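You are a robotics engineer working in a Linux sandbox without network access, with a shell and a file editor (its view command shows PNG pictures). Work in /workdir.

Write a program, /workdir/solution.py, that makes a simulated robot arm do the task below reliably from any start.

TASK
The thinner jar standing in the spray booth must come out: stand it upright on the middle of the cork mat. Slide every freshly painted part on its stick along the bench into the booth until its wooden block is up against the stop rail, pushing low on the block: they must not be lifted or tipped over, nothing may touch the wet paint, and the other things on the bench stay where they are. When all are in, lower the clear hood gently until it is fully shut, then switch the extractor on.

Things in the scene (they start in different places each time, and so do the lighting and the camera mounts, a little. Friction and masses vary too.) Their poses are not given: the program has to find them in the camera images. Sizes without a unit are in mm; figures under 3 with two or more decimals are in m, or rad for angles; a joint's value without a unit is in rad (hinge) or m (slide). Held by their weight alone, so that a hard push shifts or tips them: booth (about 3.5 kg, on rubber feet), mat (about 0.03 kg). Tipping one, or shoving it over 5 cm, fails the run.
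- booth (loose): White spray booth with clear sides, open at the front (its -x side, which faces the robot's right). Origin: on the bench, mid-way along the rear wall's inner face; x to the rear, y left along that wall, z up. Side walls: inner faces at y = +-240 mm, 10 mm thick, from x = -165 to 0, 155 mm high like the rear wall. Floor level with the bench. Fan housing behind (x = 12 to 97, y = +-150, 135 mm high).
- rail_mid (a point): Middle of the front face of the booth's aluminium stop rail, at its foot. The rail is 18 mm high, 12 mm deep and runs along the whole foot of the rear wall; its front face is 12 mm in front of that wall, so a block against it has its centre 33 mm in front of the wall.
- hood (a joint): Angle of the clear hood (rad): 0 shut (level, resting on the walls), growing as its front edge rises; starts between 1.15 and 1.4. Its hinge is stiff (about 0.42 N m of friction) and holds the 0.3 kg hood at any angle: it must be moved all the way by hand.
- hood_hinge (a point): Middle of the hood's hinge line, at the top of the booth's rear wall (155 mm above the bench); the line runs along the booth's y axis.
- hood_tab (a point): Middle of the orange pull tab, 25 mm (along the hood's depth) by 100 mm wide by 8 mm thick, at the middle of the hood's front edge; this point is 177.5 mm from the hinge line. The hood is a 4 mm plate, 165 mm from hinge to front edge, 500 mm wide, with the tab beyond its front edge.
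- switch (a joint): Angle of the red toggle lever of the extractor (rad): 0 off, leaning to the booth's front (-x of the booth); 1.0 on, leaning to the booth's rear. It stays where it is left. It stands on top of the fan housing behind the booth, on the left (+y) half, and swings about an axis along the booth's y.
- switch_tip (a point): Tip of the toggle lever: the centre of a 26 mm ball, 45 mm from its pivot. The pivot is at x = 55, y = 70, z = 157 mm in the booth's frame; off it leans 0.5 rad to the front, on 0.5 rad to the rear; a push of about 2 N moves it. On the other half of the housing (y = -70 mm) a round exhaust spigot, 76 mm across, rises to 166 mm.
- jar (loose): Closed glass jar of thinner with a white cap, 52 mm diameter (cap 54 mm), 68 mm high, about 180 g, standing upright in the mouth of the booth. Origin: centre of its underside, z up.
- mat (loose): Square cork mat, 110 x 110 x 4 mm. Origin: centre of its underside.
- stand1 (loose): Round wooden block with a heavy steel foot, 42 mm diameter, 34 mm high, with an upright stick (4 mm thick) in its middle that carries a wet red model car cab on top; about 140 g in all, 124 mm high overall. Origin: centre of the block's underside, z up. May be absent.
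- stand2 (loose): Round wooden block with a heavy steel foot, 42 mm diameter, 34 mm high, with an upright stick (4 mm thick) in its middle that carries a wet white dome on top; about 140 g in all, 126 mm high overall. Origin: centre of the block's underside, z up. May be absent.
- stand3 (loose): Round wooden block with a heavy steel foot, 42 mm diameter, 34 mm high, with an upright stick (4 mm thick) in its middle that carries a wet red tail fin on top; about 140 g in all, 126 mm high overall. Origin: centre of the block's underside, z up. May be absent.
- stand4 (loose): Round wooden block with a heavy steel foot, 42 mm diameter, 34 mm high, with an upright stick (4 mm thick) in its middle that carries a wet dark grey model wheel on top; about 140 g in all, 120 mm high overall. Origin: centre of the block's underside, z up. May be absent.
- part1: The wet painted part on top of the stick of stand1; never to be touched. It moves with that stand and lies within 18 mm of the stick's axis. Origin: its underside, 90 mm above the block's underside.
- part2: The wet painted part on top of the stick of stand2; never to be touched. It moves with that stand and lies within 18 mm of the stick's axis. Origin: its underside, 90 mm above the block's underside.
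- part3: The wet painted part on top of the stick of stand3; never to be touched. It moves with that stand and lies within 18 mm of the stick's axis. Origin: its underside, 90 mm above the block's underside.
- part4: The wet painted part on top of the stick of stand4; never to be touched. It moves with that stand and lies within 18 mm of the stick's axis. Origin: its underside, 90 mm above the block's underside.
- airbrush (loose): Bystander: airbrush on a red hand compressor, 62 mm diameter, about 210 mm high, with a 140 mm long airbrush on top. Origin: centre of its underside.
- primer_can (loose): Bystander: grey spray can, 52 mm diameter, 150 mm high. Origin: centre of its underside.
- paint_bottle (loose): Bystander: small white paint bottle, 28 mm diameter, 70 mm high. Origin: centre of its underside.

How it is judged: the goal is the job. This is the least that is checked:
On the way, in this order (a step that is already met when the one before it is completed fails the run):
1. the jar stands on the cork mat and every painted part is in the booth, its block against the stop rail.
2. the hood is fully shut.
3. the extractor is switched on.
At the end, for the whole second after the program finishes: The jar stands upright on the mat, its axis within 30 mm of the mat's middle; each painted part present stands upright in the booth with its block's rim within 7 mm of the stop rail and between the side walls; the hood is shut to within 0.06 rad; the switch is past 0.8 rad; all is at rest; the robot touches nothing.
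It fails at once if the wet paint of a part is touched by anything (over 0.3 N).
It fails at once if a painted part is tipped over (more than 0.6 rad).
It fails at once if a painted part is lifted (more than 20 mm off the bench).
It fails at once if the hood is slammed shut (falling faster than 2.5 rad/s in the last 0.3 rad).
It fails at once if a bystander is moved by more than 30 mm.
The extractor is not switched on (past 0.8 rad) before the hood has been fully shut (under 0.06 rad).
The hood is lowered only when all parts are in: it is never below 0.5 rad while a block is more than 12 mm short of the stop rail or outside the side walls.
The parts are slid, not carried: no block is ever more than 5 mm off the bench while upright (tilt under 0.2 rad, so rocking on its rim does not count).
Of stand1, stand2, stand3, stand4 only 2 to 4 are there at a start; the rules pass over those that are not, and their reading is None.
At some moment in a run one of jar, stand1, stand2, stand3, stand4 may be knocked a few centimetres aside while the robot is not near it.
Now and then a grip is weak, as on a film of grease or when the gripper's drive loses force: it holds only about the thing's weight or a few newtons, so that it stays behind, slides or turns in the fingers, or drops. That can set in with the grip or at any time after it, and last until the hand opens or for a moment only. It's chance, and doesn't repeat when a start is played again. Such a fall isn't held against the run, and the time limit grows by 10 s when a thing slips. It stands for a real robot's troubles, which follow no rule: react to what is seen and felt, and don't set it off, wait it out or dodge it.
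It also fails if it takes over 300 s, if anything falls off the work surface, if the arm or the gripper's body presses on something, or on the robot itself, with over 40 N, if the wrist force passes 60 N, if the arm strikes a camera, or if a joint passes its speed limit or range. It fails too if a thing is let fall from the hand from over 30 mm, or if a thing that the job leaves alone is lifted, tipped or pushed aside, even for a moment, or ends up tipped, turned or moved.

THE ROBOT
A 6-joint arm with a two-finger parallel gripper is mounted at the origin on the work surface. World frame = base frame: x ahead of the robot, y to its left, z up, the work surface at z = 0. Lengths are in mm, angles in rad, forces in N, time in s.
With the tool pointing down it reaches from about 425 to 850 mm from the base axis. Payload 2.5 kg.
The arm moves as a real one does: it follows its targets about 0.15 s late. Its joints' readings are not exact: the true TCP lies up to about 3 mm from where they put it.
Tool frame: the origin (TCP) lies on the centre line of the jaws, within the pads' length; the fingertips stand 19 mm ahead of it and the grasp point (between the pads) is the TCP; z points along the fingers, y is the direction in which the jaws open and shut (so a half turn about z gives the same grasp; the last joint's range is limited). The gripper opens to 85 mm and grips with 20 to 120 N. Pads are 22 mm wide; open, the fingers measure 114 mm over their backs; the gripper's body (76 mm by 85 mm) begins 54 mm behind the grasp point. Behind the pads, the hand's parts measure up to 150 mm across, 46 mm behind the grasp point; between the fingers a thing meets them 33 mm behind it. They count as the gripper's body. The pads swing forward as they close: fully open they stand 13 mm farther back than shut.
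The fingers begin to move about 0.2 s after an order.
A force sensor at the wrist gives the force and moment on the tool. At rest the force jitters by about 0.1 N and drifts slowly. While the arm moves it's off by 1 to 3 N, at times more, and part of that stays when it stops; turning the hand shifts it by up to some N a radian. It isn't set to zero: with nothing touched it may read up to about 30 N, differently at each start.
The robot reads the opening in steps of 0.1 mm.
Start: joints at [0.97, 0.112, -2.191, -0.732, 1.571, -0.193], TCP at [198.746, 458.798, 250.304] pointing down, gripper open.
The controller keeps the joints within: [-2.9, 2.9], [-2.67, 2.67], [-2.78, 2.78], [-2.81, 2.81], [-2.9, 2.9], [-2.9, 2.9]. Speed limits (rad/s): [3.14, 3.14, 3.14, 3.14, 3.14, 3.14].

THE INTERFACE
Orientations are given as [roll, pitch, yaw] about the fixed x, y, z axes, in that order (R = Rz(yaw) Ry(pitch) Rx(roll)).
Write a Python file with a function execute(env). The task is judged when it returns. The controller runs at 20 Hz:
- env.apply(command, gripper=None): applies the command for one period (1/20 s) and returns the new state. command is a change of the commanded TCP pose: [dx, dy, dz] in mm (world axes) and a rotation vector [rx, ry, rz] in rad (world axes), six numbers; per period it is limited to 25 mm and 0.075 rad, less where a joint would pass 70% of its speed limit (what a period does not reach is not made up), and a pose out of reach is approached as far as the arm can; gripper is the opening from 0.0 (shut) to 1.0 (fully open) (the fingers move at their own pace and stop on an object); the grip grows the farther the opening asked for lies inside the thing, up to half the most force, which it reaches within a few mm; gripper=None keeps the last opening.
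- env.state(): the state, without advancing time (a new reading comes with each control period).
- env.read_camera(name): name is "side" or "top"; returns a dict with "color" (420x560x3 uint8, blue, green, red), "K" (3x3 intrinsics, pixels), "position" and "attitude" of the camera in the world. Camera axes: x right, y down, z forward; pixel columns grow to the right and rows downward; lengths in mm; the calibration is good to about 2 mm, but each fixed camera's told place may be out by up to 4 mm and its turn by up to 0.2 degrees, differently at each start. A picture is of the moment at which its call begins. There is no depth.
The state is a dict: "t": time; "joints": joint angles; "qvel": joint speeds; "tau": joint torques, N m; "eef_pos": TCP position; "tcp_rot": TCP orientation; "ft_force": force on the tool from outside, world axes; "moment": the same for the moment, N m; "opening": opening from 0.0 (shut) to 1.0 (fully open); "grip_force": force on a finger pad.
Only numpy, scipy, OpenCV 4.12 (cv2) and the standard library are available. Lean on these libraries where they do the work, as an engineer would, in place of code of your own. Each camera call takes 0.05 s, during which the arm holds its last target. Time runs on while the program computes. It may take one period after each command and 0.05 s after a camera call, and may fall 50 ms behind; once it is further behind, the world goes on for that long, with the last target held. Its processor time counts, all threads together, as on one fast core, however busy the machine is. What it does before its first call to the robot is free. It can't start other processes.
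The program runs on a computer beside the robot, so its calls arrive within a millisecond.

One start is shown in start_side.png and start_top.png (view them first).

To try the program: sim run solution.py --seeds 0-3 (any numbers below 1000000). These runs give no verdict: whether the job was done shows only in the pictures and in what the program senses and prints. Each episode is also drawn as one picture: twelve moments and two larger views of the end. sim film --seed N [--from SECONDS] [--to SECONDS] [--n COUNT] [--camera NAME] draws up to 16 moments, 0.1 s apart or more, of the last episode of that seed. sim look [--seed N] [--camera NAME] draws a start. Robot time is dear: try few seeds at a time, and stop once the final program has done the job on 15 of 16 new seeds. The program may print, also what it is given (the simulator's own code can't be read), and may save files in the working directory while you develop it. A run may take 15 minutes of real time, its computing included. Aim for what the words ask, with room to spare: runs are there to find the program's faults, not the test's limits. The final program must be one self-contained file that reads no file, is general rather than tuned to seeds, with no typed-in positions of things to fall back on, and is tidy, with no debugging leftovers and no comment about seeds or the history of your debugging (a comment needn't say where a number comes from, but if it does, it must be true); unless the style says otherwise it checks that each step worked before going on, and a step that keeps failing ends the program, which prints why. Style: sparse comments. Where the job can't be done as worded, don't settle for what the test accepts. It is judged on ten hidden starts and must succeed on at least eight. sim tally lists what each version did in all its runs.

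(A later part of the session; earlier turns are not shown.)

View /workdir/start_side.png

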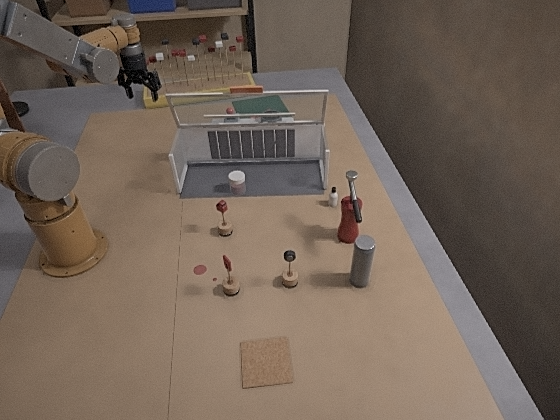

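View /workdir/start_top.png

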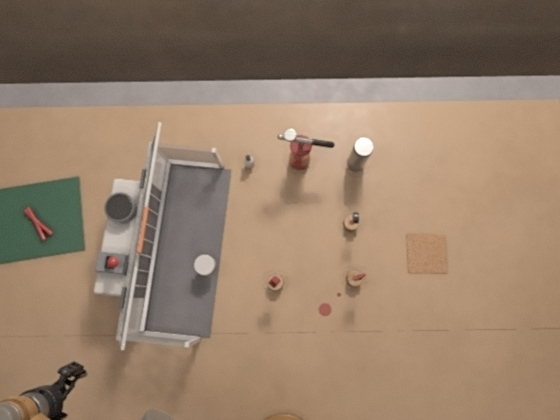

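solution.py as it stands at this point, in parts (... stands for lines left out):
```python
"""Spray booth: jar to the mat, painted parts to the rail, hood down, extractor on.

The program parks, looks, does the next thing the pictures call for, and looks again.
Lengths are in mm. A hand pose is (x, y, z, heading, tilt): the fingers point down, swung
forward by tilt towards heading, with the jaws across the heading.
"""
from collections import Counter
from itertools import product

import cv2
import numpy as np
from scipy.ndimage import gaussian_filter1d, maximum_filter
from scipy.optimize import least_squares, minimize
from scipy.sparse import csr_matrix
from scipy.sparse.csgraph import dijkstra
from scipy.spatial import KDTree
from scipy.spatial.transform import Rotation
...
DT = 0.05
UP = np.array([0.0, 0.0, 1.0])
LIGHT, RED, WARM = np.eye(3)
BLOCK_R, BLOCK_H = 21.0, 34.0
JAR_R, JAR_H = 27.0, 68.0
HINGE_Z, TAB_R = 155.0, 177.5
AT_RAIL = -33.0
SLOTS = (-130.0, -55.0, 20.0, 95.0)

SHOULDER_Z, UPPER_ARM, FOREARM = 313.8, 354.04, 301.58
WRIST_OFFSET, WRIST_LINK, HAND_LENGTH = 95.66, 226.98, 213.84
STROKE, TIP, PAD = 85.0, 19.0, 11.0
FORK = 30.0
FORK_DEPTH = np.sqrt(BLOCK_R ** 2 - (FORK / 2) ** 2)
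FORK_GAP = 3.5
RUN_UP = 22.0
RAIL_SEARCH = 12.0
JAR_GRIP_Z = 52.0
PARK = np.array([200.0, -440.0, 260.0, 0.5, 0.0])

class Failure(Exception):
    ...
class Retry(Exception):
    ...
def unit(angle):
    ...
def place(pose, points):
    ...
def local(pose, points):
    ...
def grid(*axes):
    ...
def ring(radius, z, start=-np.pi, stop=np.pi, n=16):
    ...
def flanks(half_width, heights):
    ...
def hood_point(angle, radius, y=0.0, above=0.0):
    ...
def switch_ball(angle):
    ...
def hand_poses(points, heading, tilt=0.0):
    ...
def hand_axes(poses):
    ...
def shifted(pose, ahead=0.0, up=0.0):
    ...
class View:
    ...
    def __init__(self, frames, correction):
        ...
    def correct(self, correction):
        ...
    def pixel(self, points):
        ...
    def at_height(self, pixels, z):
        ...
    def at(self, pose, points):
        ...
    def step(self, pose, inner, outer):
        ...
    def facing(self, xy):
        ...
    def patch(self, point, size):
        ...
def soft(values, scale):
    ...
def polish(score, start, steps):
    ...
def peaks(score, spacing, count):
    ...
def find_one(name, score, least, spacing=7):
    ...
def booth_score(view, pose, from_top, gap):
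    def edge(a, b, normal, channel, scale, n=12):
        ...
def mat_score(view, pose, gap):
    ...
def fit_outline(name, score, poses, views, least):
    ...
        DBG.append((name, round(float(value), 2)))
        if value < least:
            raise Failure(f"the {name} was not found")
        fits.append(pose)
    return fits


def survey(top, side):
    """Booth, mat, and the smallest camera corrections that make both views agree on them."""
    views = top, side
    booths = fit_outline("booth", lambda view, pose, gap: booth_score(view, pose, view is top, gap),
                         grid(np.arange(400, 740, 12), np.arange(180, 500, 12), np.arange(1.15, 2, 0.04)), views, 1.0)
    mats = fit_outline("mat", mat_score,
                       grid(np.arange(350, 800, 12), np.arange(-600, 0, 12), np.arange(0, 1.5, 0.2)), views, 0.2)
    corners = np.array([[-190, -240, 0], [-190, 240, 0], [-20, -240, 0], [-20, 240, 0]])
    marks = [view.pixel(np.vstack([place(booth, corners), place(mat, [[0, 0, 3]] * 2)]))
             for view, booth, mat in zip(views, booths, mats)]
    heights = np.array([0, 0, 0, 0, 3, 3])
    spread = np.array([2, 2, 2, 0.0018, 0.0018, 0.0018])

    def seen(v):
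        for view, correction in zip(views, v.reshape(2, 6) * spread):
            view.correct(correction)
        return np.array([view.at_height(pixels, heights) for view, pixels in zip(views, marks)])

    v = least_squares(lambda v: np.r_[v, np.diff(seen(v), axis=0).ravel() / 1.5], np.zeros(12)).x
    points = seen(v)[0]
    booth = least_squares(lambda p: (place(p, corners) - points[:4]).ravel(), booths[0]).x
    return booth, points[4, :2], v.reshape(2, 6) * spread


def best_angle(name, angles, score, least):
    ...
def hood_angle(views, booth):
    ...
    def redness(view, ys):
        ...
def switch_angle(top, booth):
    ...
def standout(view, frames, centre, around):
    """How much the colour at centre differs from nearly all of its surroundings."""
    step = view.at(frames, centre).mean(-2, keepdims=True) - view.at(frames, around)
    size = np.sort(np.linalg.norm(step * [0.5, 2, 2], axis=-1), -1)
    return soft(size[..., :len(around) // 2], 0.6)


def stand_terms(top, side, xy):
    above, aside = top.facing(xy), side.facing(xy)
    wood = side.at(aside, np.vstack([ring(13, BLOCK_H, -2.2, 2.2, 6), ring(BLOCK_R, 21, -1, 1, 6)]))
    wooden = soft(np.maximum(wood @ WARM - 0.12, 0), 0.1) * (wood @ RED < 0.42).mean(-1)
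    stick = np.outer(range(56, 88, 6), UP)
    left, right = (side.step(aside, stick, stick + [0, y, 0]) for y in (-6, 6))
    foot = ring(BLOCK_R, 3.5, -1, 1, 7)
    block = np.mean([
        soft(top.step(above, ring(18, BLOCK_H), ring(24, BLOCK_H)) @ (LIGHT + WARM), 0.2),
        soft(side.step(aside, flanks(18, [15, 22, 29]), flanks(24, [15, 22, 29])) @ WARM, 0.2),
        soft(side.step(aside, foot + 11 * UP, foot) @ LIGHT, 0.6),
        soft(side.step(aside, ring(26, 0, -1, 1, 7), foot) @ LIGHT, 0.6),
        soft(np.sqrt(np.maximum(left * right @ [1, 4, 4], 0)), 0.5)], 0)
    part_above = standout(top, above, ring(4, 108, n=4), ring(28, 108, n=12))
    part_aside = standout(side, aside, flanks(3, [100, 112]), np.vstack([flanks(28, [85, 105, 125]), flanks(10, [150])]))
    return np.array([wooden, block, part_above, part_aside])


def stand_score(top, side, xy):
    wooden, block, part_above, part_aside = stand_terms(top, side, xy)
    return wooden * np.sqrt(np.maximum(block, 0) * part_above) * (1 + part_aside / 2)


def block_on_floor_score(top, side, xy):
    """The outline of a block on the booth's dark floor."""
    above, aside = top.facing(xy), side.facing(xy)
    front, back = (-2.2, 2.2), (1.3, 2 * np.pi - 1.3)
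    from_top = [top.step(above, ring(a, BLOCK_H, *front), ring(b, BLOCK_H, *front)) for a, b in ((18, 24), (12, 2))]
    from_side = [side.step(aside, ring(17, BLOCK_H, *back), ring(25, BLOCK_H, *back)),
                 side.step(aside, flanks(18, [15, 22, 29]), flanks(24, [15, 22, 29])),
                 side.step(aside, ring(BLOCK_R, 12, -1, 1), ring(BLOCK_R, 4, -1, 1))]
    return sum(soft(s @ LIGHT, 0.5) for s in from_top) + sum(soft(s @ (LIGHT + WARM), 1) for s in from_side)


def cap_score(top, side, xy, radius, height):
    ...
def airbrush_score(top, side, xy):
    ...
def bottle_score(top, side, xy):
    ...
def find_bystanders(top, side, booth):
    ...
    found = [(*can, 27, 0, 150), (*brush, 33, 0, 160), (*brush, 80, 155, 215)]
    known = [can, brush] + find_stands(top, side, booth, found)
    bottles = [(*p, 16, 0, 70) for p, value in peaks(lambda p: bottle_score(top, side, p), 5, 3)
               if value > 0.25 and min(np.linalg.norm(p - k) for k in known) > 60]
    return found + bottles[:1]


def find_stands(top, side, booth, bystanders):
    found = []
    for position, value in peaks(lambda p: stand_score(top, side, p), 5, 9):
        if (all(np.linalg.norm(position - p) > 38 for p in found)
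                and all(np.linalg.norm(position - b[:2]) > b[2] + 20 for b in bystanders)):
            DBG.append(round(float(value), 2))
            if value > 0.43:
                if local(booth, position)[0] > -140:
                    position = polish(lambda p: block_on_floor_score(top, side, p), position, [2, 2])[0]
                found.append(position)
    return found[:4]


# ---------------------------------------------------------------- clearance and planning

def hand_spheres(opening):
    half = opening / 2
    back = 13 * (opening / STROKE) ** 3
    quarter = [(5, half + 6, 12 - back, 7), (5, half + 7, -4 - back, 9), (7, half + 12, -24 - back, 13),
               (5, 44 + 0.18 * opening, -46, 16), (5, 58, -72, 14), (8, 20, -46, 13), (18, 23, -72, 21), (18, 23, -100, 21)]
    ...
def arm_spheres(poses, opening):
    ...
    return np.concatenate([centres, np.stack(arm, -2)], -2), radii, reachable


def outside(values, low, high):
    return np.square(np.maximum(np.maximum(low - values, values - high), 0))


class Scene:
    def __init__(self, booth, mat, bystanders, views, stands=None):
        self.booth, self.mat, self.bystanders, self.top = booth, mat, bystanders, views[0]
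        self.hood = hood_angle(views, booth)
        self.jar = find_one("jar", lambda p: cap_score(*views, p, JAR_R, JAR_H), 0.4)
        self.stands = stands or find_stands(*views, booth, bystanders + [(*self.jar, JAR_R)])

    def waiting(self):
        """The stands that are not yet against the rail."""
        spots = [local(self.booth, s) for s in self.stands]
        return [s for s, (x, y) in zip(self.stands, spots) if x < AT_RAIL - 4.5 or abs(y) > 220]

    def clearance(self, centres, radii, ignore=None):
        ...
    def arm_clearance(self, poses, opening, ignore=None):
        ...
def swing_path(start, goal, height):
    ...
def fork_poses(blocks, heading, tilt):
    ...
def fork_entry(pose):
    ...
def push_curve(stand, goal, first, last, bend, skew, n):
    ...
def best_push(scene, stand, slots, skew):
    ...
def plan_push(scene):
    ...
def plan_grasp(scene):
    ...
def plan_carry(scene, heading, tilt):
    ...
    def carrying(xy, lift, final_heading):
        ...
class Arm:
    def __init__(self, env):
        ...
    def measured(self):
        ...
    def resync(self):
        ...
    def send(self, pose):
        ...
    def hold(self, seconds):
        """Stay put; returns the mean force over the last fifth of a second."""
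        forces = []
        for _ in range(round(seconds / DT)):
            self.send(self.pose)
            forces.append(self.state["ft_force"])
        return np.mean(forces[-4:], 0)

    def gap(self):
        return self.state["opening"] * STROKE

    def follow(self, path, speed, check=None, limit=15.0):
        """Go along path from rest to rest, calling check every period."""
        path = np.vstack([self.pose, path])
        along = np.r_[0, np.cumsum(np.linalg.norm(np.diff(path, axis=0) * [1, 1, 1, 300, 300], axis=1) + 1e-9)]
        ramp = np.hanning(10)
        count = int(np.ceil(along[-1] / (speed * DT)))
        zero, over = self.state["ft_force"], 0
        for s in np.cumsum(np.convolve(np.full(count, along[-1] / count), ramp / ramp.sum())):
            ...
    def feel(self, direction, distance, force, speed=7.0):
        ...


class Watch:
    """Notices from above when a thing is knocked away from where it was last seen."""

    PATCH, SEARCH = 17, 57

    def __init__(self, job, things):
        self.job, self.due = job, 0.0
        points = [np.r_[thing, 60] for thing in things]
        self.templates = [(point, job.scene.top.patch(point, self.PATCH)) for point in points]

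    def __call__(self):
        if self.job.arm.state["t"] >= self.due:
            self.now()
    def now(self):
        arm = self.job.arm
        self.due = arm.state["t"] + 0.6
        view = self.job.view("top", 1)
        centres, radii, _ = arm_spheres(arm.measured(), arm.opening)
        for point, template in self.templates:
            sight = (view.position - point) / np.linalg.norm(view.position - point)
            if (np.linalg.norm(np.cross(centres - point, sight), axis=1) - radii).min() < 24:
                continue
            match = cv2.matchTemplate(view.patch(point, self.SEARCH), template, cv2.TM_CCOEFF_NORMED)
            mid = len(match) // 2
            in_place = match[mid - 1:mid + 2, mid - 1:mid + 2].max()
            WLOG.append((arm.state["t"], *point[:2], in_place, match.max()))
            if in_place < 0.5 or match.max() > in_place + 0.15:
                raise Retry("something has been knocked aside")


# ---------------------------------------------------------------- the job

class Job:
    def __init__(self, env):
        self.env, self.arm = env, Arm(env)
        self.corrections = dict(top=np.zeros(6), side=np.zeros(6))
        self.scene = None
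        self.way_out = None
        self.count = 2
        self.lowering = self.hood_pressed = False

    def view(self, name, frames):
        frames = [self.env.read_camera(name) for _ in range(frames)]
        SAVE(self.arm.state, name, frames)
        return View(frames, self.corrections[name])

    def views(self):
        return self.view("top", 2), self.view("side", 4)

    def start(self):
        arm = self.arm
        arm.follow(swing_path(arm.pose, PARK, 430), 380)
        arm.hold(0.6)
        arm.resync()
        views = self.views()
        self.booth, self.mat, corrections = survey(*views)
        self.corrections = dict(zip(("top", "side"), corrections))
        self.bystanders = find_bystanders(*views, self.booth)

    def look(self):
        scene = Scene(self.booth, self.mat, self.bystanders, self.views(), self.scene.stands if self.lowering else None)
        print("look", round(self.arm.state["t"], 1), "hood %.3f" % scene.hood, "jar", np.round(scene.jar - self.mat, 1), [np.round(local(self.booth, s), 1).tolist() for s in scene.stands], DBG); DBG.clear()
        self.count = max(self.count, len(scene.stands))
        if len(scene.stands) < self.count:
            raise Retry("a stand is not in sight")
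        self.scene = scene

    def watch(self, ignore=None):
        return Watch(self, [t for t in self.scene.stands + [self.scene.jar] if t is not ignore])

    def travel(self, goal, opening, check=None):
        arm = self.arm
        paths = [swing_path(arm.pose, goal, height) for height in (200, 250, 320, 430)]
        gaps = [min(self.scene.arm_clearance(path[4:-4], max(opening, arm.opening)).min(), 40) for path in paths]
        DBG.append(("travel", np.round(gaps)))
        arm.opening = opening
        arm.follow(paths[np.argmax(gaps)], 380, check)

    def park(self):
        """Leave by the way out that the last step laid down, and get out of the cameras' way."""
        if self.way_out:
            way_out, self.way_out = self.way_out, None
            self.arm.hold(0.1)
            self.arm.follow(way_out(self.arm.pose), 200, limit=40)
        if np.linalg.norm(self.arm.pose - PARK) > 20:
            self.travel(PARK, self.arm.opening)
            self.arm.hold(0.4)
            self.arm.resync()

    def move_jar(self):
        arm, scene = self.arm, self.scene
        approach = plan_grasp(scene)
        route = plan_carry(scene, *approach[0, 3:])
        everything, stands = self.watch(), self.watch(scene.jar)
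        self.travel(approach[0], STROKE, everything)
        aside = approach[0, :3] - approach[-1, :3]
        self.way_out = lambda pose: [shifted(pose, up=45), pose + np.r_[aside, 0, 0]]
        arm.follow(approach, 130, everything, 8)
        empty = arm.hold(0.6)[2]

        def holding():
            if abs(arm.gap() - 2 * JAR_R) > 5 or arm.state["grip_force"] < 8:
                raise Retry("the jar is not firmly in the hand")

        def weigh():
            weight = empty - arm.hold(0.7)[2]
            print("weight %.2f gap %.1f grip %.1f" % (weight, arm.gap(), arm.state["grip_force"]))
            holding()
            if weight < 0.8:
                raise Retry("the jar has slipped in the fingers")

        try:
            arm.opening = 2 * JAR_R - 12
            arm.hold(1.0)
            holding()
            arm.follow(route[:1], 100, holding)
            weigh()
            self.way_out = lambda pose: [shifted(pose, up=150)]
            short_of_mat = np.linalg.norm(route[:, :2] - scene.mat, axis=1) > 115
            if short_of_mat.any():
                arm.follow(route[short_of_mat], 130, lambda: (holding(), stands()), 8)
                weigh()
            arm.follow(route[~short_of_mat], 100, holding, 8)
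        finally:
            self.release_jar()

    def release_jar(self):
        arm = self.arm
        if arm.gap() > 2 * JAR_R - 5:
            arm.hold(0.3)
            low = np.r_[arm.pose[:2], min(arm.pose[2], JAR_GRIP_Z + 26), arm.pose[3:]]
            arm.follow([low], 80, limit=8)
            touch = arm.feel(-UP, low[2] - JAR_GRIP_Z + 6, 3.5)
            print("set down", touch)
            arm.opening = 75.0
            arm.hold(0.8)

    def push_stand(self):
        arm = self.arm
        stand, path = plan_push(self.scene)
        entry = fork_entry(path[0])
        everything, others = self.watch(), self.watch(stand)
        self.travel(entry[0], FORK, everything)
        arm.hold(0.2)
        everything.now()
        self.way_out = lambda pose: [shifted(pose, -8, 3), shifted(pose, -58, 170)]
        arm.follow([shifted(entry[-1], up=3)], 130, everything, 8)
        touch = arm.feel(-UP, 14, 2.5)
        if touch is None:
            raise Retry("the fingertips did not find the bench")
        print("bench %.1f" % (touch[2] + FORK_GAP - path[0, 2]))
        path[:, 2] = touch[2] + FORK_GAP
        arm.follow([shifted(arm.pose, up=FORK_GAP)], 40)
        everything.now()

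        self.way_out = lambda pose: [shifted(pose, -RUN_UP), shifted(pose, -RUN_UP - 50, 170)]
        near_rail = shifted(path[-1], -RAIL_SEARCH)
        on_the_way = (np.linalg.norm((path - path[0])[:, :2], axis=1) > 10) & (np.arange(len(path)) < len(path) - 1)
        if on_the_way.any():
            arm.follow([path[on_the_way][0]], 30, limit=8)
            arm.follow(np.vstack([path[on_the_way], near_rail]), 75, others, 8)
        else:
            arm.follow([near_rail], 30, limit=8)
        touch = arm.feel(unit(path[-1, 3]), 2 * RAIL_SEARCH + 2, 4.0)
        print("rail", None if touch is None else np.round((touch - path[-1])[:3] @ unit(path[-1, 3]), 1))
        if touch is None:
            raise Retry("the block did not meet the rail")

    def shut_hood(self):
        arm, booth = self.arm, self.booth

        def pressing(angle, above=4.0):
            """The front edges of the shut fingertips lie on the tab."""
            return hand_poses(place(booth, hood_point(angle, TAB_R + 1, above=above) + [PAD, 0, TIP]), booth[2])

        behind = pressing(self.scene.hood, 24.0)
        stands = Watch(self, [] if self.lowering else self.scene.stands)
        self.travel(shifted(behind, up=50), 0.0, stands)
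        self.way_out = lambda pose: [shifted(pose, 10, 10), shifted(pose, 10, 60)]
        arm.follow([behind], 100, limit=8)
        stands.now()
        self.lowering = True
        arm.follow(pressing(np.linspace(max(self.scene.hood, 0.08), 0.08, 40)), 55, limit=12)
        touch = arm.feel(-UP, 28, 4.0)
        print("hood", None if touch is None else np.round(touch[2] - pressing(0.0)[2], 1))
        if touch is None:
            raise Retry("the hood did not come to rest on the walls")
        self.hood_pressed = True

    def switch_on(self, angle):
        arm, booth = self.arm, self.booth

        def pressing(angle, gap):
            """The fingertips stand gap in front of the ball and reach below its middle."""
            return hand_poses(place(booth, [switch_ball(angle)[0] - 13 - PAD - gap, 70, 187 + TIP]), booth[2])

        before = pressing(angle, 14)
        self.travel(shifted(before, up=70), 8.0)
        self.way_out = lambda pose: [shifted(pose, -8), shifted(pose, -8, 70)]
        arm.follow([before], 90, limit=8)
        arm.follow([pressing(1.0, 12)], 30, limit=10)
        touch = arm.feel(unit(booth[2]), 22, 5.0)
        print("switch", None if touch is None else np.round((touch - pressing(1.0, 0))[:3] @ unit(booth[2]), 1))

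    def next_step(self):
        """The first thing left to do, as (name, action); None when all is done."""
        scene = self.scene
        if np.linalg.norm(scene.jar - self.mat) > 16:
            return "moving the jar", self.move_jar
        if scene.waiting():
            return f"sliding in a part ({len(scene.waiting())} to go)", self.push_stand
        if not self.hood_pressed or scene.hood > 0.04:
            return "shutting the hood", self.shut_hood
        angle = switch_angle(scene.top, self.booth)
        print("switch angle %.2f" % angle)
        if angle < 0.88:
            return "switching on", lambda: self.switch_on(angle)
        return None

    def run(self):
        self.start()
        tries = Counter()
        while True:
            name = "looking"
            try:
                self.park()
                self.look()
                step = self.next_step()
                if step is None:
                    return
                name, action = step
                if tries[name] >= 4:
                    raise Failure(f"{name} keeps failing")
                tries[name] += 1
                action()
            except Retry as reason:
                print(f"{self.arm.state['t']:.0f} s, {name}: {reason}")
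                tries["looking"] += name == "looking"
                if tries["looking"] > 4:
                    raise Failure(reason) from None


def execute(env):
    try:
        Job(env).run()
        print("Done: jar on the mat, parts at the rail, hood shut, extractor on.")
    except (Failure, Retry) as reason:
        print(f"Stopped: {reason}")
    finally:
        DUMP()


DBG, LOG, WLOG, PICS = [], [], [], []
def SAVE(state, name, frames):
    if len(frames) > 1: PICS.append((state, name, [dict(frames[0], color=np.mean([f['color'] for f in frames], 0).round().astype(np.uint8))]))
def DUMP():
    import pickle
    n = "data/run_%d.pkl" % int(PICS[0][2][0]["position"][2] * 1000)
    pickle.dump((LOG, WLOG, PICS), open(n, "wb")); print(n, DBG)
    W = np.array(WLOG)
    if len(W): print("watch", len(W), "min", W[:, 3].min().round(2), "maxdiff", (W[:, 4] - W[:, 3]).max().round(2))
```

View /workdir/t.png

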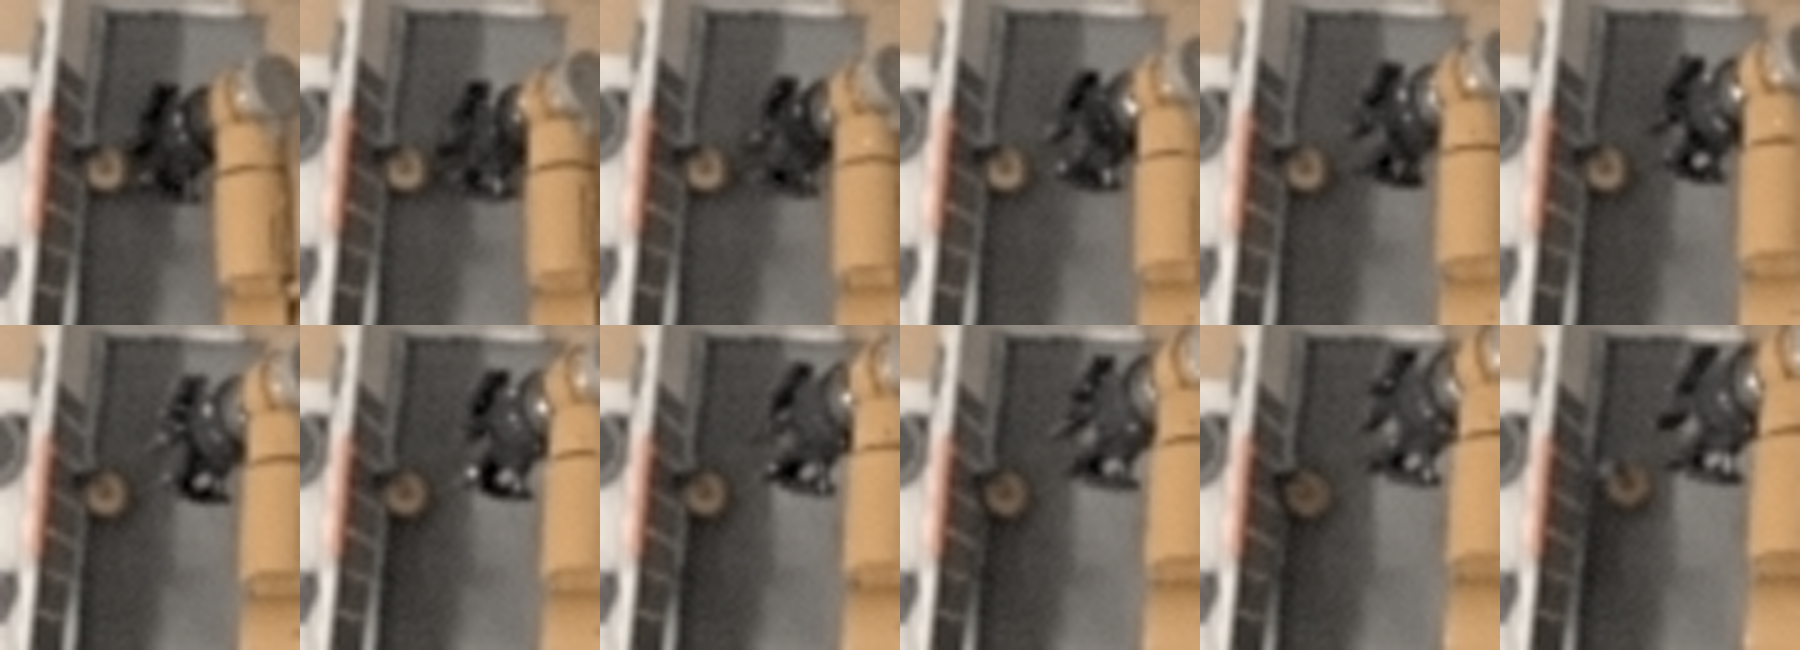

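```bash
cd /workdir; cp solution.py dbg_v1.py; python3 - <<'E'
import re
s=open('solution.py').read()
def rep(a,b):
    global s
    assert s.count(a)==1,(a,s.count(a)); s=s.replace(a,b)
s=s[:s.index("# ---------------------------------------------------------------- the job")]
s="\n".join(l for l in s.split("\n") if not re.match(r"\s*(DBG|LOG|WLOG)\.append",l))
rep("FORK_DEPTH = np.sqrt(BLOCK_R ** 2 - (FORK / 2) ** 2)","FORK_DEPTH = 12.0")
a=s.index("def stand_terms");b=s.index("def block_on_floor_score")
s=s[:a]+'''def wood_score(side, xy):
    wood = side.at(side.facing(xy), np.vstack([ring(13, BLOCK_H, -2.2, 2.2, 6), ring(BLOCK_R, 21, -1, 1, 6)]))
    return soft(np.maximum(wood @ WARM - 0.12, 0), 0.1) * (wood @ RED < 0.42).mean(-1)


def stand_on_bench_score(top, side, xy):
    """Wood hardly shows on the bench paper, so the painted part, the stick and the foot count too."""
    above, aside = top.facing(xy), side.facing(xy)
    stick = np.outer(range(56, 88, 6), UP)
    left, right = (side.step(aside, stick, stick + [0, y, 0]) for y in (-6, 6))
    foot = ring(BLOCK_R, 3.5, -1, 1, 7)
    block = np.mean([
        soft(top.step(above, ring(18, BLOCK_H), ring(24, BLOCK_H)) @ (LIGHT + WARM), 0.2),
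        soft(side.step(aside, flanks(18, [15, 22, 29]), flanks(24, [15, 22, 29])) @ WARM, 0.2),
        soft(side.step(aside, foot + 11 * UP, foot) @ LIGHT, 0.6),
        soft(side.step(aside, ring(26, 0, -1, 1, 7), foot) @ LIGHT, 0.6),
        soft(np.sqrt(np.maximum(left * right @ [1, 4, 4], 0)), 0.5)], 0)
    halo = np.vstack([flanks(28, [85, 105, 125]), flanks(10, [150])])
    part_above = standout(top, above, ring(4, 108, n=4), ring(28, 108, n=12))
    part_aside = standout(side, aside, flanks(3, [100, 112]), halo)
    return np.sqrt(np.maximum(block, 0) * part_above) * (1 + part_aside / 2)


'''+s[b:]
a=s.index("def find_stands");b=s.index("# ---------------------------------------------------------------- clearance")
s=s[:a]+'''def find_stands(top, side, booth, others, expected=0):
    def score(xy):
        on_floor = (local(booth, xy)[0] > -205) * block_on_floor_score(top, side, xy) / 3
        return wood_score(side, xy) * np.maximum(stand_on_bench_score(top, side, xy), on_floor)

    found = []
    for position, value in peaks(score, 5, 9):
        apart = (all(np.linalg.norm(position - p) > 38 for p in found)
                 and all(np.linalg.norm(position - other[:2]) > other[2] + 20 for other in others))
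        if apart and value > (0.33 if len(found) < expected else 0.45):
            if local(booth, position)[0] > -140:
                position = polish(lambda p: block_on_floor_score(top, side, p), position, [2, 2])[0]
            found.append(position)
    return found[:4]


'''+s[b:]
rep("def survey(top, side):",'''def refit_mat(top, mat):
    shifts = np.arange(-48, 49, 8)
    return fit_outline("mat", mat_score, mat + grid(shifts, shifts, [-0.2, 0, 0.2]), [top], 0.15)[0]


def survey(top, side):''')
rep("return booth, points[4, :2], v.reshape","return booth, mats[0], v.reshape")
a=s.index("class Scene:");b=s.index("    def waiting")
s=s[:a]+'''@dataclass
class Scene:
    booth: np.ndarray
    hood: float
    mat: np.ndarray
    jar: np.ndarray
    stands: list
    bystanders: list

'''+s[b:]
rep("from collections import Counter\n","from collections import Counter\nfrom dataclasses import dataclass\n")
rep('''    def __init__(self, job, things):
        self.job, self.due = job, 0.0
''','''    def __init__(self, job, things, period):
        self.job, self.period, self.due = job, period, 0.0
''')
rep("job.scene.top.patch","job.top.patch")
rep('''arm.state["t"] + 0.6''','''arm.state["t"] + self.period''')
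rep('''    def gap(self):
        return self.state["opening"] * STROKE
''','''    def gap(self):
        return self.state["opening"] * STROKE

    def pad_force(self):
        return self.state["grip_force"]
''')
s+='''# ---------------------------------------------------------------- the job

class Job:
    def __init__(self, env):
        self.env, self.arm = env, Arm(env)
        self.corrections = dict(top=np.zeros(6), side=np.zeros(6))
        self.top = self.side = self.scene = self.way_out = None
        self.booth = self.mat = self.bystanders = None
        self.stand_count = 2
        self.lowering = self.hood_pressed = False

    def view(self, name, frames):
        return View([self.env.read_camera(name) for _ in range(frames)], self.corrections[name])

    def start(self):
        arm = self.arm
        arm.follow(swing_path(arm.pose, PARK, 430), 380)
        arm.hold(0.6)
        arm.resync()
        views = self.view("top", 2), self.view("side", 4)
        self.booth, self.mat, corrections = survey(*views)
        self.corrections = dict(zip(("top", "side"), corrections))
        self.bystanders = find_bystanders(*views, self.booth)

    def look(self):
        views = self.top, self.side = self.view("top", 2), self.view("side", 4)
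        self.mat = refit_mat(self.top, self.mat)
        jar = find_one("jar", lambda p: cap_score(*views, p, JAR_R, JAR_H), 0.4)
        if self.lowering:
            stands = self.scene.stands
        else:
            stands = find_stands(*views, self.booth, self.bystanders + [(*jar, JAR_R)], self.stand_count)
        if len(stands) < self.stand_count:
            raise Retry("a stand is not in sight")
        self.stand_count = len(stands)
        self.scene = Scene(self.booth, hood_angle(views, self.booth), self.mat[:2], jar, stands, self.bystanders)

    def watch(self, period, ignore=None):
        return Watch(self, [t for t in self.scene.stands + [self.scene.jar] if t is not ignore], period)

    def travel(self, goal, opening, check=None):
        arm = self.arm
        paths = [swing_path(arm.pose, goal, height) for height in (200, 250, 320, 430)]
        gaps = [min(self.scene.arm_clearance(path[4:-4], max(opening, arm.opening)).min(), 40) for path in paths]
        arm.opening = opening
        arm.follow(paths[np.argmax(gaps)], 380, check)

    def park(self):
        """Leave by the way out that the last step laid down, and get out of the cameras' way."""
        arm = self.arm
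        if self.way_out:
            way_out, self.way_out = self.way_out, None
            arm.hold(0.3)
            arm.follow(way_out(arm.pose), 150, limit=30)
        if np.linalg.norm(arm.pose - PARK) > 20:
            self.travel(PARK, arm.opening)
            arm.hold(0.4)
            arm.resync()

    def move_jar(self):
        arm, scene = self.arm, self.scene
        approach = plan_grasp(scene)
        route = plan_carry(scene, *approach[0, 3:])
        self.travel(approach[0], STROKE, self.watch(0.6))
        to_hover = approach[0] - approach[-1]
        self.way_out = lambda pose: [shifted(pose, up=45), pose + to_hover]
        arm.follow(approach, 130, self.watch(0.25), 8)
        empty = arm.hold(0.6)[2]
        stands = self.watch(0.5, scene.jar)

        def holding():
            if abs(arm.gap() - 2 * JAR_R) > 5 or arm.pad_force() < 30:
                raise Retry("the jar is not firmly in the hand")

        def holding_and_watching():
            holding()
            stands()

        def weigh():
            if empty - arm.hold(0.7)[2] < 0.9:
                raise Retry("the jar has slipped in the fingers")

        try:
            arm.opening = 2 * JAR_R - 12
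            arm.hold(1.0)
            holding()
            arm.follow(route[:1], 100, holding)
            weigh()
            self.way_out = lambda pose: [shifted(pose, up=150)]
            short_of_mat = np.linalg.norm(route[:, :2] - scene.mat, axis=1) > 115
            if short_of_mat.any():
                arm.follow(route[short_of_mat], 130, holding_and_watching, 8)
                weigh()
            arm.follow(route[~short_of_mat], 100, holding, 8)
        finally:
            self.release_jar()

    def release_jar(self):
        arm = self.arm
        if arm.gap() > 2 * JAR_R - 5:
            arm.hold(0.3)
            if arm.pose[2] > JAR_GRIP_Z + 27:
                arm.follow([shifted(arm.pose, up=JAR_GRIP_Z + 14 - arm.pose[2])], 60, limit=8)
            arm.feel(-UP, arm.pose[2] - JAR_GRIP_Z + 6, 3.5)
        arm.opening = 75.0
        arm.hold(0.8)

    def push_stand(self):
        arm = self.arm
        stand, path = plan_push(self.scene)
        entry = fork_entry(path[0])
        everything, others = self.watch(0.25), self.watch(0.6, stand)
        self.travel(entry[0], FORK, self.watch(0.6))
        self.way_out = lambda pose: [shifted(pose, -8, 3), shifted(pose, -58, 170)]
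        arm.follow([shifted(entry[-1], up=2)], 130, everything, 8)
        bench = arm.feel(-UP, 14, 2.5)
        if bench is None:
            raise Retry("the fingertips did not find the bench")
        path[:, 2] = bench[2] + FORK_GAP
        arm.follow([shifted(arm.pose, up=FORK_GAP)], 40)
        everything.now()

        self.way_out = lambda pose: [shifted(pose, -RUN_UP), shifted(pose, -RUN_UP - 50, 170)]
        near_rail = shifted(path[-1], -RAIL_SEARCH)
        curve = path[:-1][np.linalg.norm((path[:-1] - path[0])[:, :2], axis=1) > 14]
        pads = []

        def cradled():
            pads.append(arm.pad_force())
            if max(pads[-20:]) < 0.03:
                raise Retry("the block is not between the fingertips")
            others()

        if len(curve):
            arm.follow(curve[:1], 30, lambda: pads.append(arm.pad_force()), 8)
            arm.follow(np.vstack([curve, near_rail]), 75, cradled, 8)
        else:
            arm.follow([near_rail], 30, limit=8)
        if arm.feel(unit(path[-1, 3]), 2 * RAIL_SEARCH + 3, 4.0) is None:
            raise Retry("the block did not meet the rail")

    def shut_hood(self):
        arm, booth = self.arm, self.booth

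        def pressing(angle, above=4.0):
            """The front edges of the shut fingertips lie on the tab."""
            return hand_poses(place(booth, hood_point(angle, TAB_R - 2, above=above) + [PAD, 0, TIP]), booth[2])

        behind = pressing(self.scene.hood, 24.0)
        stands = Watch(self, [] if self.lowering else self.scene.stands, 0.6)
        self.travel(shifted(behind, up=50), 0.0, stands)
        self.way_out = lambda pose: [shifted(pose, 10, 10), shifted(pose, 10, 60)]
        arm.follow([behind], 100, limit=8)
        stands.now()
        self.lowering = True
        arm.follow(pressing(np.linspace(max(self.scene.hood, 0.08), 0.08, 40)), 55, limit=12)
        if arm.feel(-UP, 26, 4.0) is None:
            raise Retry("the hood did not come to rest on the walls")
        self.hood_pressed = True

    def switch_on(self):
        arm, booth = self.arm, self.booth

        def pressing(angle, gap):
            """The fingertips stand gap in front of the ball and reach below its middle."""
            return hand_poses(place(booth, [switch_ball(angle)[0] - 13 - PAD - gap, 70, 187 + TIP]), booth[2])

        before = pressing(switch_angle(self.top, booth), 14)
        self.travel(shifted(before, up=70), 8.0)
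        self.way_out = lambda pose: [shifted(pose, -8), shifted(pose, -8, 70)]
        arm.follow([before], 90, limit=8)
        arm.follow([pressing(1.0, 10)], 22, limit=14)
        arm.feel(unit(booth[2]), 26, 5.0)

    def next_step(self):
        """The first thing left to do, as (name, action); None when all is done."""
        scene = self.scene
        if np.linalg.norm(scene.jar - scene.mat) > 16:
            return "moving the jar", self.move_jar
        if scene.waiting():
            return f"sliding in a part, {len(scene.waiting())} to go", self.push_stand
        if not self.hood_pressed or scene.hood > 0.05:
            return "shutting the hood", self.shut_hood
        if switch_angle(self.top, self.booth) < 0.9:
            return "switching on", self.switch_on
        return None

    def report(self):
        scene = self.scene
        blocks = [polish(lambda p: block_on_floor_score(self.top, self.side, p), s, [1, 1]) for s in scene.stands]
        if any(value < 0.7 or np.linalg.norm(p - s) > 6 for (p, value), s in zip(blocks, scene.stands)):
            raise Failure("under the shut hood a block no longer shows at its place by the rail")
        gaps = ", ".join(f"{AT_RAIL - local(self.booth, s)[0]:.1f}" for s in scene.stands)
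        print(f"Done: jar {np.linalg.norm(scene.jar - scene.mat):.0f} mm from the mat's middle, blocks {gaps} mm "
              f"from the rail, hood {scene.hood:.2f} rad, switch {switch_angle(self.top, self.booth):.2f} rad.")

    def run(self):
        self.start()
        tries = Counter()
        while True:
            name = "looking"
            try:
                self.park()
                self.look()
                step = self.next_step()
                if step is None:
                    return self.report()
                name, action = step
                tries[name] += 1
                if tries[name] > 4:
                    raise Failure(f"{name}: no success in four tries")
                print(f"{self.env.state()['t']:.0f} s: {name}")
                action()
            except Retry as reason:
                print(f"{self.env.state()['t']:.0f} s:   {reason}")
                if name == "looking":
                    tries[name] += 1
                    if tries[name] > 4:
                        raise Failure(reason) from None


def execute(env):
    try:
        Job(env).run()
    except (Failure, Retry) as reason:
        print(f"Stopped: {reason}")
'''
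open('solution.py','w').write(s)
E
cat > t14.py <<'E'
import pickle,time,glob
from solution import *
import solution as S
np.set_printoptions(precision=2,suppress=True,linewidth=200)
def scores(v,b,by):
    def score(xy):
        f=(local(b,xy)[0]>-205)*block_on_floor_score(*v,xy)/3
        return wood_score(v[1],xy)*np.maximum(stand_on_bench_score(*v,xy),f)
    o=[]
    for p,val in peaks(score,5,9):
        if all(np.linalg.norm(p-q)>38 for q,_ in o) and all(np.linalg.norm(p-t[:2])>t[2]+20 for t in by):o.append((p,val))
    return [(int(local(b,p)[0]),round(float(val),2)) for p,val in o[:5]]
if __name__=='__main__':
  import sys
  for n in sys.argv[1:]:
    P=pickle.load(open(n,'rb'))[-1]
    v=View(P[0][2],np.zeros(6)),View(P[1][2],np.zeros(6));b,m,c=survey(*v);by=find_bystanders(*v,b)
    for i in range(2,len(P),2):
        L=View(P[i][2],c[0]),View(P[i+1][2],c[1]);m=refit_mat(L[0],m);jar=find_one("jar",lambda p:cap_score(*L,p,27,68),.4)
        print(n,m,'%.2f'%mat_score(L[0],m,3.5),scores(L,b,by+[(*jar,27)]))
E
OMP_NUM_THREADS=1 python3 t14.py data/r[1-5].pkl
```

```text
data/r1.pkl [ 510.92 -422.9     0.2 ] 0.62 [(-318, 1.05), (-549, 1.03), (-537, 0.9), (-446, 0.23), (-52, 0.19)]
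data/r1.pkl [ 510.28 -423.34    0.21] 0.61 [(-318, 1.04), (-549, 1.02), (-538, 0.89), (-448, 0.22), (-52, 0.19)]
data/r1.pkl [ 509.88 -423.42    0.21] 0.61 [(-31, 1.05), (-549, 1.03), (-496, 0.88), (-446, 0.25), (-54, 0.19)]
data/r1.pkl [ 510.23 -423.93    0.21] 0.61 [(-31, 1.06), (-549, 1.03), (-31, 0.98), (-446, 0.24)]
data/r1.pkl [ 510.39 -423.85    0.21] 0.61 [(-33, 1.1), (-31, 1.05), (-32, 1.02), (-446, 0.23)]
data/r1.pkl [ 510.28 -423.88    0.21] 0.62 [(-34, 0.61), (-33, 0.6), (-36, 0.5), (13, 0.38), (14, 0.23)]
data/r1.pkl [ 510.   -423.61    0.21] 0.61 [(-33, 0.63), (-33, 0.6), (-35, 0.51), (13, 0.38), (14, 0.23)]
data/r2.pkl [ 480.55 -432.5     0.03] 0.61 [(-540, 1.2), (-555, 1.12), (-275, 0.8), (-315, 0.77), (-143, 0.27)]
data/r2.pkl [ 480.38 -432.95    0.04] 0.46 [(-540, 1.2), (-555, 1.11), (-275, 0.8), (-315, 0.78), (-143, 0.26)]
data/r2.pkl [ 480.88 -433.36    0.06] 0.47 [(-539, 1.2), (-555, 1.13), (-33, 0.88), (-315, 0.77), (-143, 0.26)]
data/r2.pkl [ 480.45 -434.16    0.04] 0.47 [(-540, 1.19), (-555, 1.1), (-33, 0.93), (-33, 0.86), (-143, 0.26)]
data/r2.pkl [ 480.45 -432.74    0.05] 0.47 [(-539, 1.19), (-555, 1.1), (-33, 0.96), (-33, 0.85), (-142, 0.26)]
data/r2.pkl [ 480.13 -433.04    0.05] 0.47 [(-30, 1.14), (-555, 1.11), (-33, 0.98), (-33, 0.83), (-143, 0.27)]
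data/r2.pkl [ 480.46 -433.29    0.07] 0.48 [(-30, 1.12), (-33, 1.1), (-33, 0.96), (-33, 0.85), (55, 0.27)]
data/r2.pkl [ 480.89 -433.41    0.06] 0.47 [(-33, 0.53), (-32, 0.51), (-31, 0.42), (-31, 0.38), (-125, 0.29)]
data/r2.pkl [ 480.98 -433.3     0.05] 0.46 [(-33, 0.53), (-33, 0.52), (-30, 0.43), (-32, 0.38), (-125, 0.29)]
data/r3.pkl [ 485.76 -420.18    1.48] 0.73 [(-299, 1.24), (-307, 1.18), (-554, 0.95), (-152, 0.21), (-434, 0.2)]
data/r3.pkl [ 485.73 -421.31    1.48] 0.60 [(-299, 1.23), (-306, 1.17), (-554, 0.94), (-152, 0.21), (-429, 0.2)]
data/r3.pkl [ 485.55 -421.26    1.47] 0.59 [(-306, 1.18), (-34, 1.1), (-554, 0.94), (58, 0.22), (-428, 0.21)]
data/r3.pkl [ 485.75 -421.32    1.47] 0.60 [(-33, 1.12), (-34, 1.0), (-554, 0.94), (48, 0.34), (-152, 0.21)]
data/r3.pkl [ 485.63 -420.6     1.49] 0.60 [(-33, 1.12), (-34, 1.02), (-33, 1.01), (48, 0.35), (70, 0.23)]
data/r3.pkl [ 485.55 -421.05    1.47] 0.59 [(-33, 0.62), (-34, 0.56), (-33, 0.46), (12, 0.41), (-152, 0.27)]
data/r3.pkl [ 485.7  -420.82    1.47] 0.60 [(-33, 0.6), (-34, 0.56), (-33, 0.46), (12, 0.41), (13, 0.27)]
data/r4.pkl [ 486.42 -415.97    0.33] 0.71 [(-287, 1.04), (-544, 0.96), (-322, 0.68), (-472, 0.22), (-129, 0.19)]
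data/r4.pkl [ 485.68 -417.39    0.32] 0.58 [(-287, 1.03), (-544, 0.97), (-322, 0.69), (-472, 0.24), (-129, 0.19)]
data/r4.pkl [ 485.75 -416.65    0.33] 0.57 [(-544, 0.99), (-32, 0.93), (-323, 0.69), (-472, 0.24), (-129, 0.19)]
data/r4.pkl [ 485.62 -417.39    0.32] 0.58 [(-544, 0.98), (-32, 0.93), (-33, 0.81), (-472, 0.23), (-129, 0.19)]
data/r4.pkl [ 486.15 -417.19    0.32] 0.57 [(-31, 0.99), (-32, 0.94), (-33, 0.81), (-471, 0.23), (-129, 0.19)]
data/r4.pkl [ 486.26 -416.54    0.33] 0.59 [(-33, 0.6), (-33, 0.51), (-33, 0.5), (17, 0.27), (-469, 0.24)]
data/r4.pkl [ 486.32 -416.66    0.33] 0.57 [(-33, 0.59), (-33, 0.51), (-33, 0.5), (17, 0.26), (-133, 0.23)]
data/r5.pkl [ 475.26 -440.22    0.12] 0.52 [(-329, 1.04), (-551, 0.98), (-564, 0.71), (-324, 0.69), (-160, 0.23)]
data/r5.pkl [ 475.99 -441.53    0.1 ] 0.52 [(-330, 1.04), (-551, 0.99), (-564, 0.71), (-324, 0.69), (-149, 0.22)]
data/r5.pkl [ 476.05 -443.28    0.12] 0.38 [(-330, 1.04), (-552, 0.99), (-324, 0.73), (-564, 0.72), (-149, 0.22)]
data/r5.pkl [ 475.49 -443.04    0.11] 0.38 [(-330, 1.05), (-551, 0.99), (-58, 0.79), (-564, 0.72), (-159, 0.23)]
data/r5.pkl [ 476.53 -443.72    0.11] 0.37 [(-329, 1.04), (-551, 1.01), (-58, 0.77), (-564, 0.71), (-159, 0.22)]
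data/r5.pkl [ 474.91 -442.74    0.1 ] 0.37 [(-329, 1.04), (-552, 0.99), (-58, 0.78), (-564, 0.72), (-159, 0.22)]
data/r5.pkl [ 475.57 -443.06    0.11] 0.39 [(-329, 1.03), (-551, 0.99), (-58, 0.78), (-564, 0.71), (-159, 0.23)]
data/r5.pkl [ 475.23 -443.97    0.08] 0.38 [(-330, 1.04), (-551, 0.97), (-58, 0.79), (-564, 0.71), (-149, 0.22)]
```

```bash
cd /workdir; python3 - <<'E'
s=open('solution.py').read()
a="""        on_floor = (local(booth, xy)[0] > -205) * block_on_floor_score(top, side, xy) / 3
        return wood_score(side, xy) * np.maximum(stand_on_bench_score(top, side, xy), on_floor)
"""
assert a in s
s=s.replace(a,"""        depth = local(booth, xy)[0]
        on_floor = (depth > -205) * block_on_floor_score(top, side, xy) / 3
        return (depth < -20) * wood_score(side, xy) * np.maximum(stand_on_bench_score(top, side, xy), on_floor)
""")
open('solution.py','w').write(s)
t=s.replace("""            others()
""","""            others()
            if STOPS and local(self.booth, arm.pose)[0] + 33 > STOPS[0]:
                STOPS.pop(0); raise Retry("TEST abort")
""").replace("""            holding()
            stands()
""","""            holding()
            stands()
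            if JS and arm.pose[1] < -90: JS.pop(); raise Retry("TEST jar")
""").replace("        if apart and value >","        if apart and value > .25: print('     ', np.round(local(booth, position)), round(value, 2), end='')\n        if apart and value >").replace("    return found[:4]","    print()\n    return found[:4]")
open('test_abort.py','w').write(t+"\nSTOPS=[-205,-178]\nJS=[1]\n")
E
sim run test_abort.py --seeds 5
```

```text
seed 5: ran (213.06 s, 8.71 s of it while the program computed)
  peaks (forces smoothed over 0.04 s; joint_speed as a share of its limit): {'wrist_N': 14.5, 'joint_speed': 0.43}
  printed:
          [-330.  127.] 1.04      [-552.  -28.] 0.98      [-564.  123.] 0.71      [-325.  -47.] 0.69
          [-330.  127.] 1.05      [-552.  -28.] 1.0      [-564.  123.] 0.71      [-324.  -48.] 0.68
    8 s: moving the jar
    22 s:   TEST jar
          [-330.  127.] 1.05      [-551.  -28.] 1.0      [-325.  -47.] 0.73      [-564.  123.] 0.72
    27 s: moving the jar
          [-330.  127.] 1.04      [-552.  -28.] 0.99      [-324.  -47.] 0.74      [-564.  123.] 0.71
    47 s: sliding in a part, 4 to go
    58 s:   TEST abort
          [-330.  127.] 1.04      [-552.  -28.] 1.0      [-564.  123.] 0.71      [-234.  -85.] 0.67
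    64 s: sliding in a part, 4 to go
    75 s:   TEST abort
          [-330.  127.] 1.04      [-552.  -28.] 0.99      [-564.  123.] 0.71      [-182.  -85.] 0.68
    81 s: sliding in a part, 4 to go
          [-330.  127.] 1.04      [-551.  -28.] 0.99      [-33. -54.] 0.93      [-564.  123.] 0.72
    103 s: sliding in a part, 3 to go
          [-32.  97.] 1.16      [-553.  -28.] 0.98      [-33. -54.] 0.94      [-564.  123.] 0.71
    127 s: sliding in a part, 2 to go
          [-32.  96.] 1.15      [ -31. -128.] 1.03      [-33. -54.] 0.94      [-564.  123.] 0.71
    154 s: sliding in a part, 1 to go
          [-32.  96.] 1.16      [ -30. -129.] 1.0      [-33. -54.] 0.95      [-29.  16.] 0.73
    180 s: shutting the hood
    196 s: switching on
    Done: jar 3 mm from the mat's middle, blocks -0.5, -1.4, -0.4, 0.2 mm from the rail, hood -0.02 rad, switch 1.07 rad.
seed 5 drawn, picture: /workdir/pics/film_33_5.png
1 run
```

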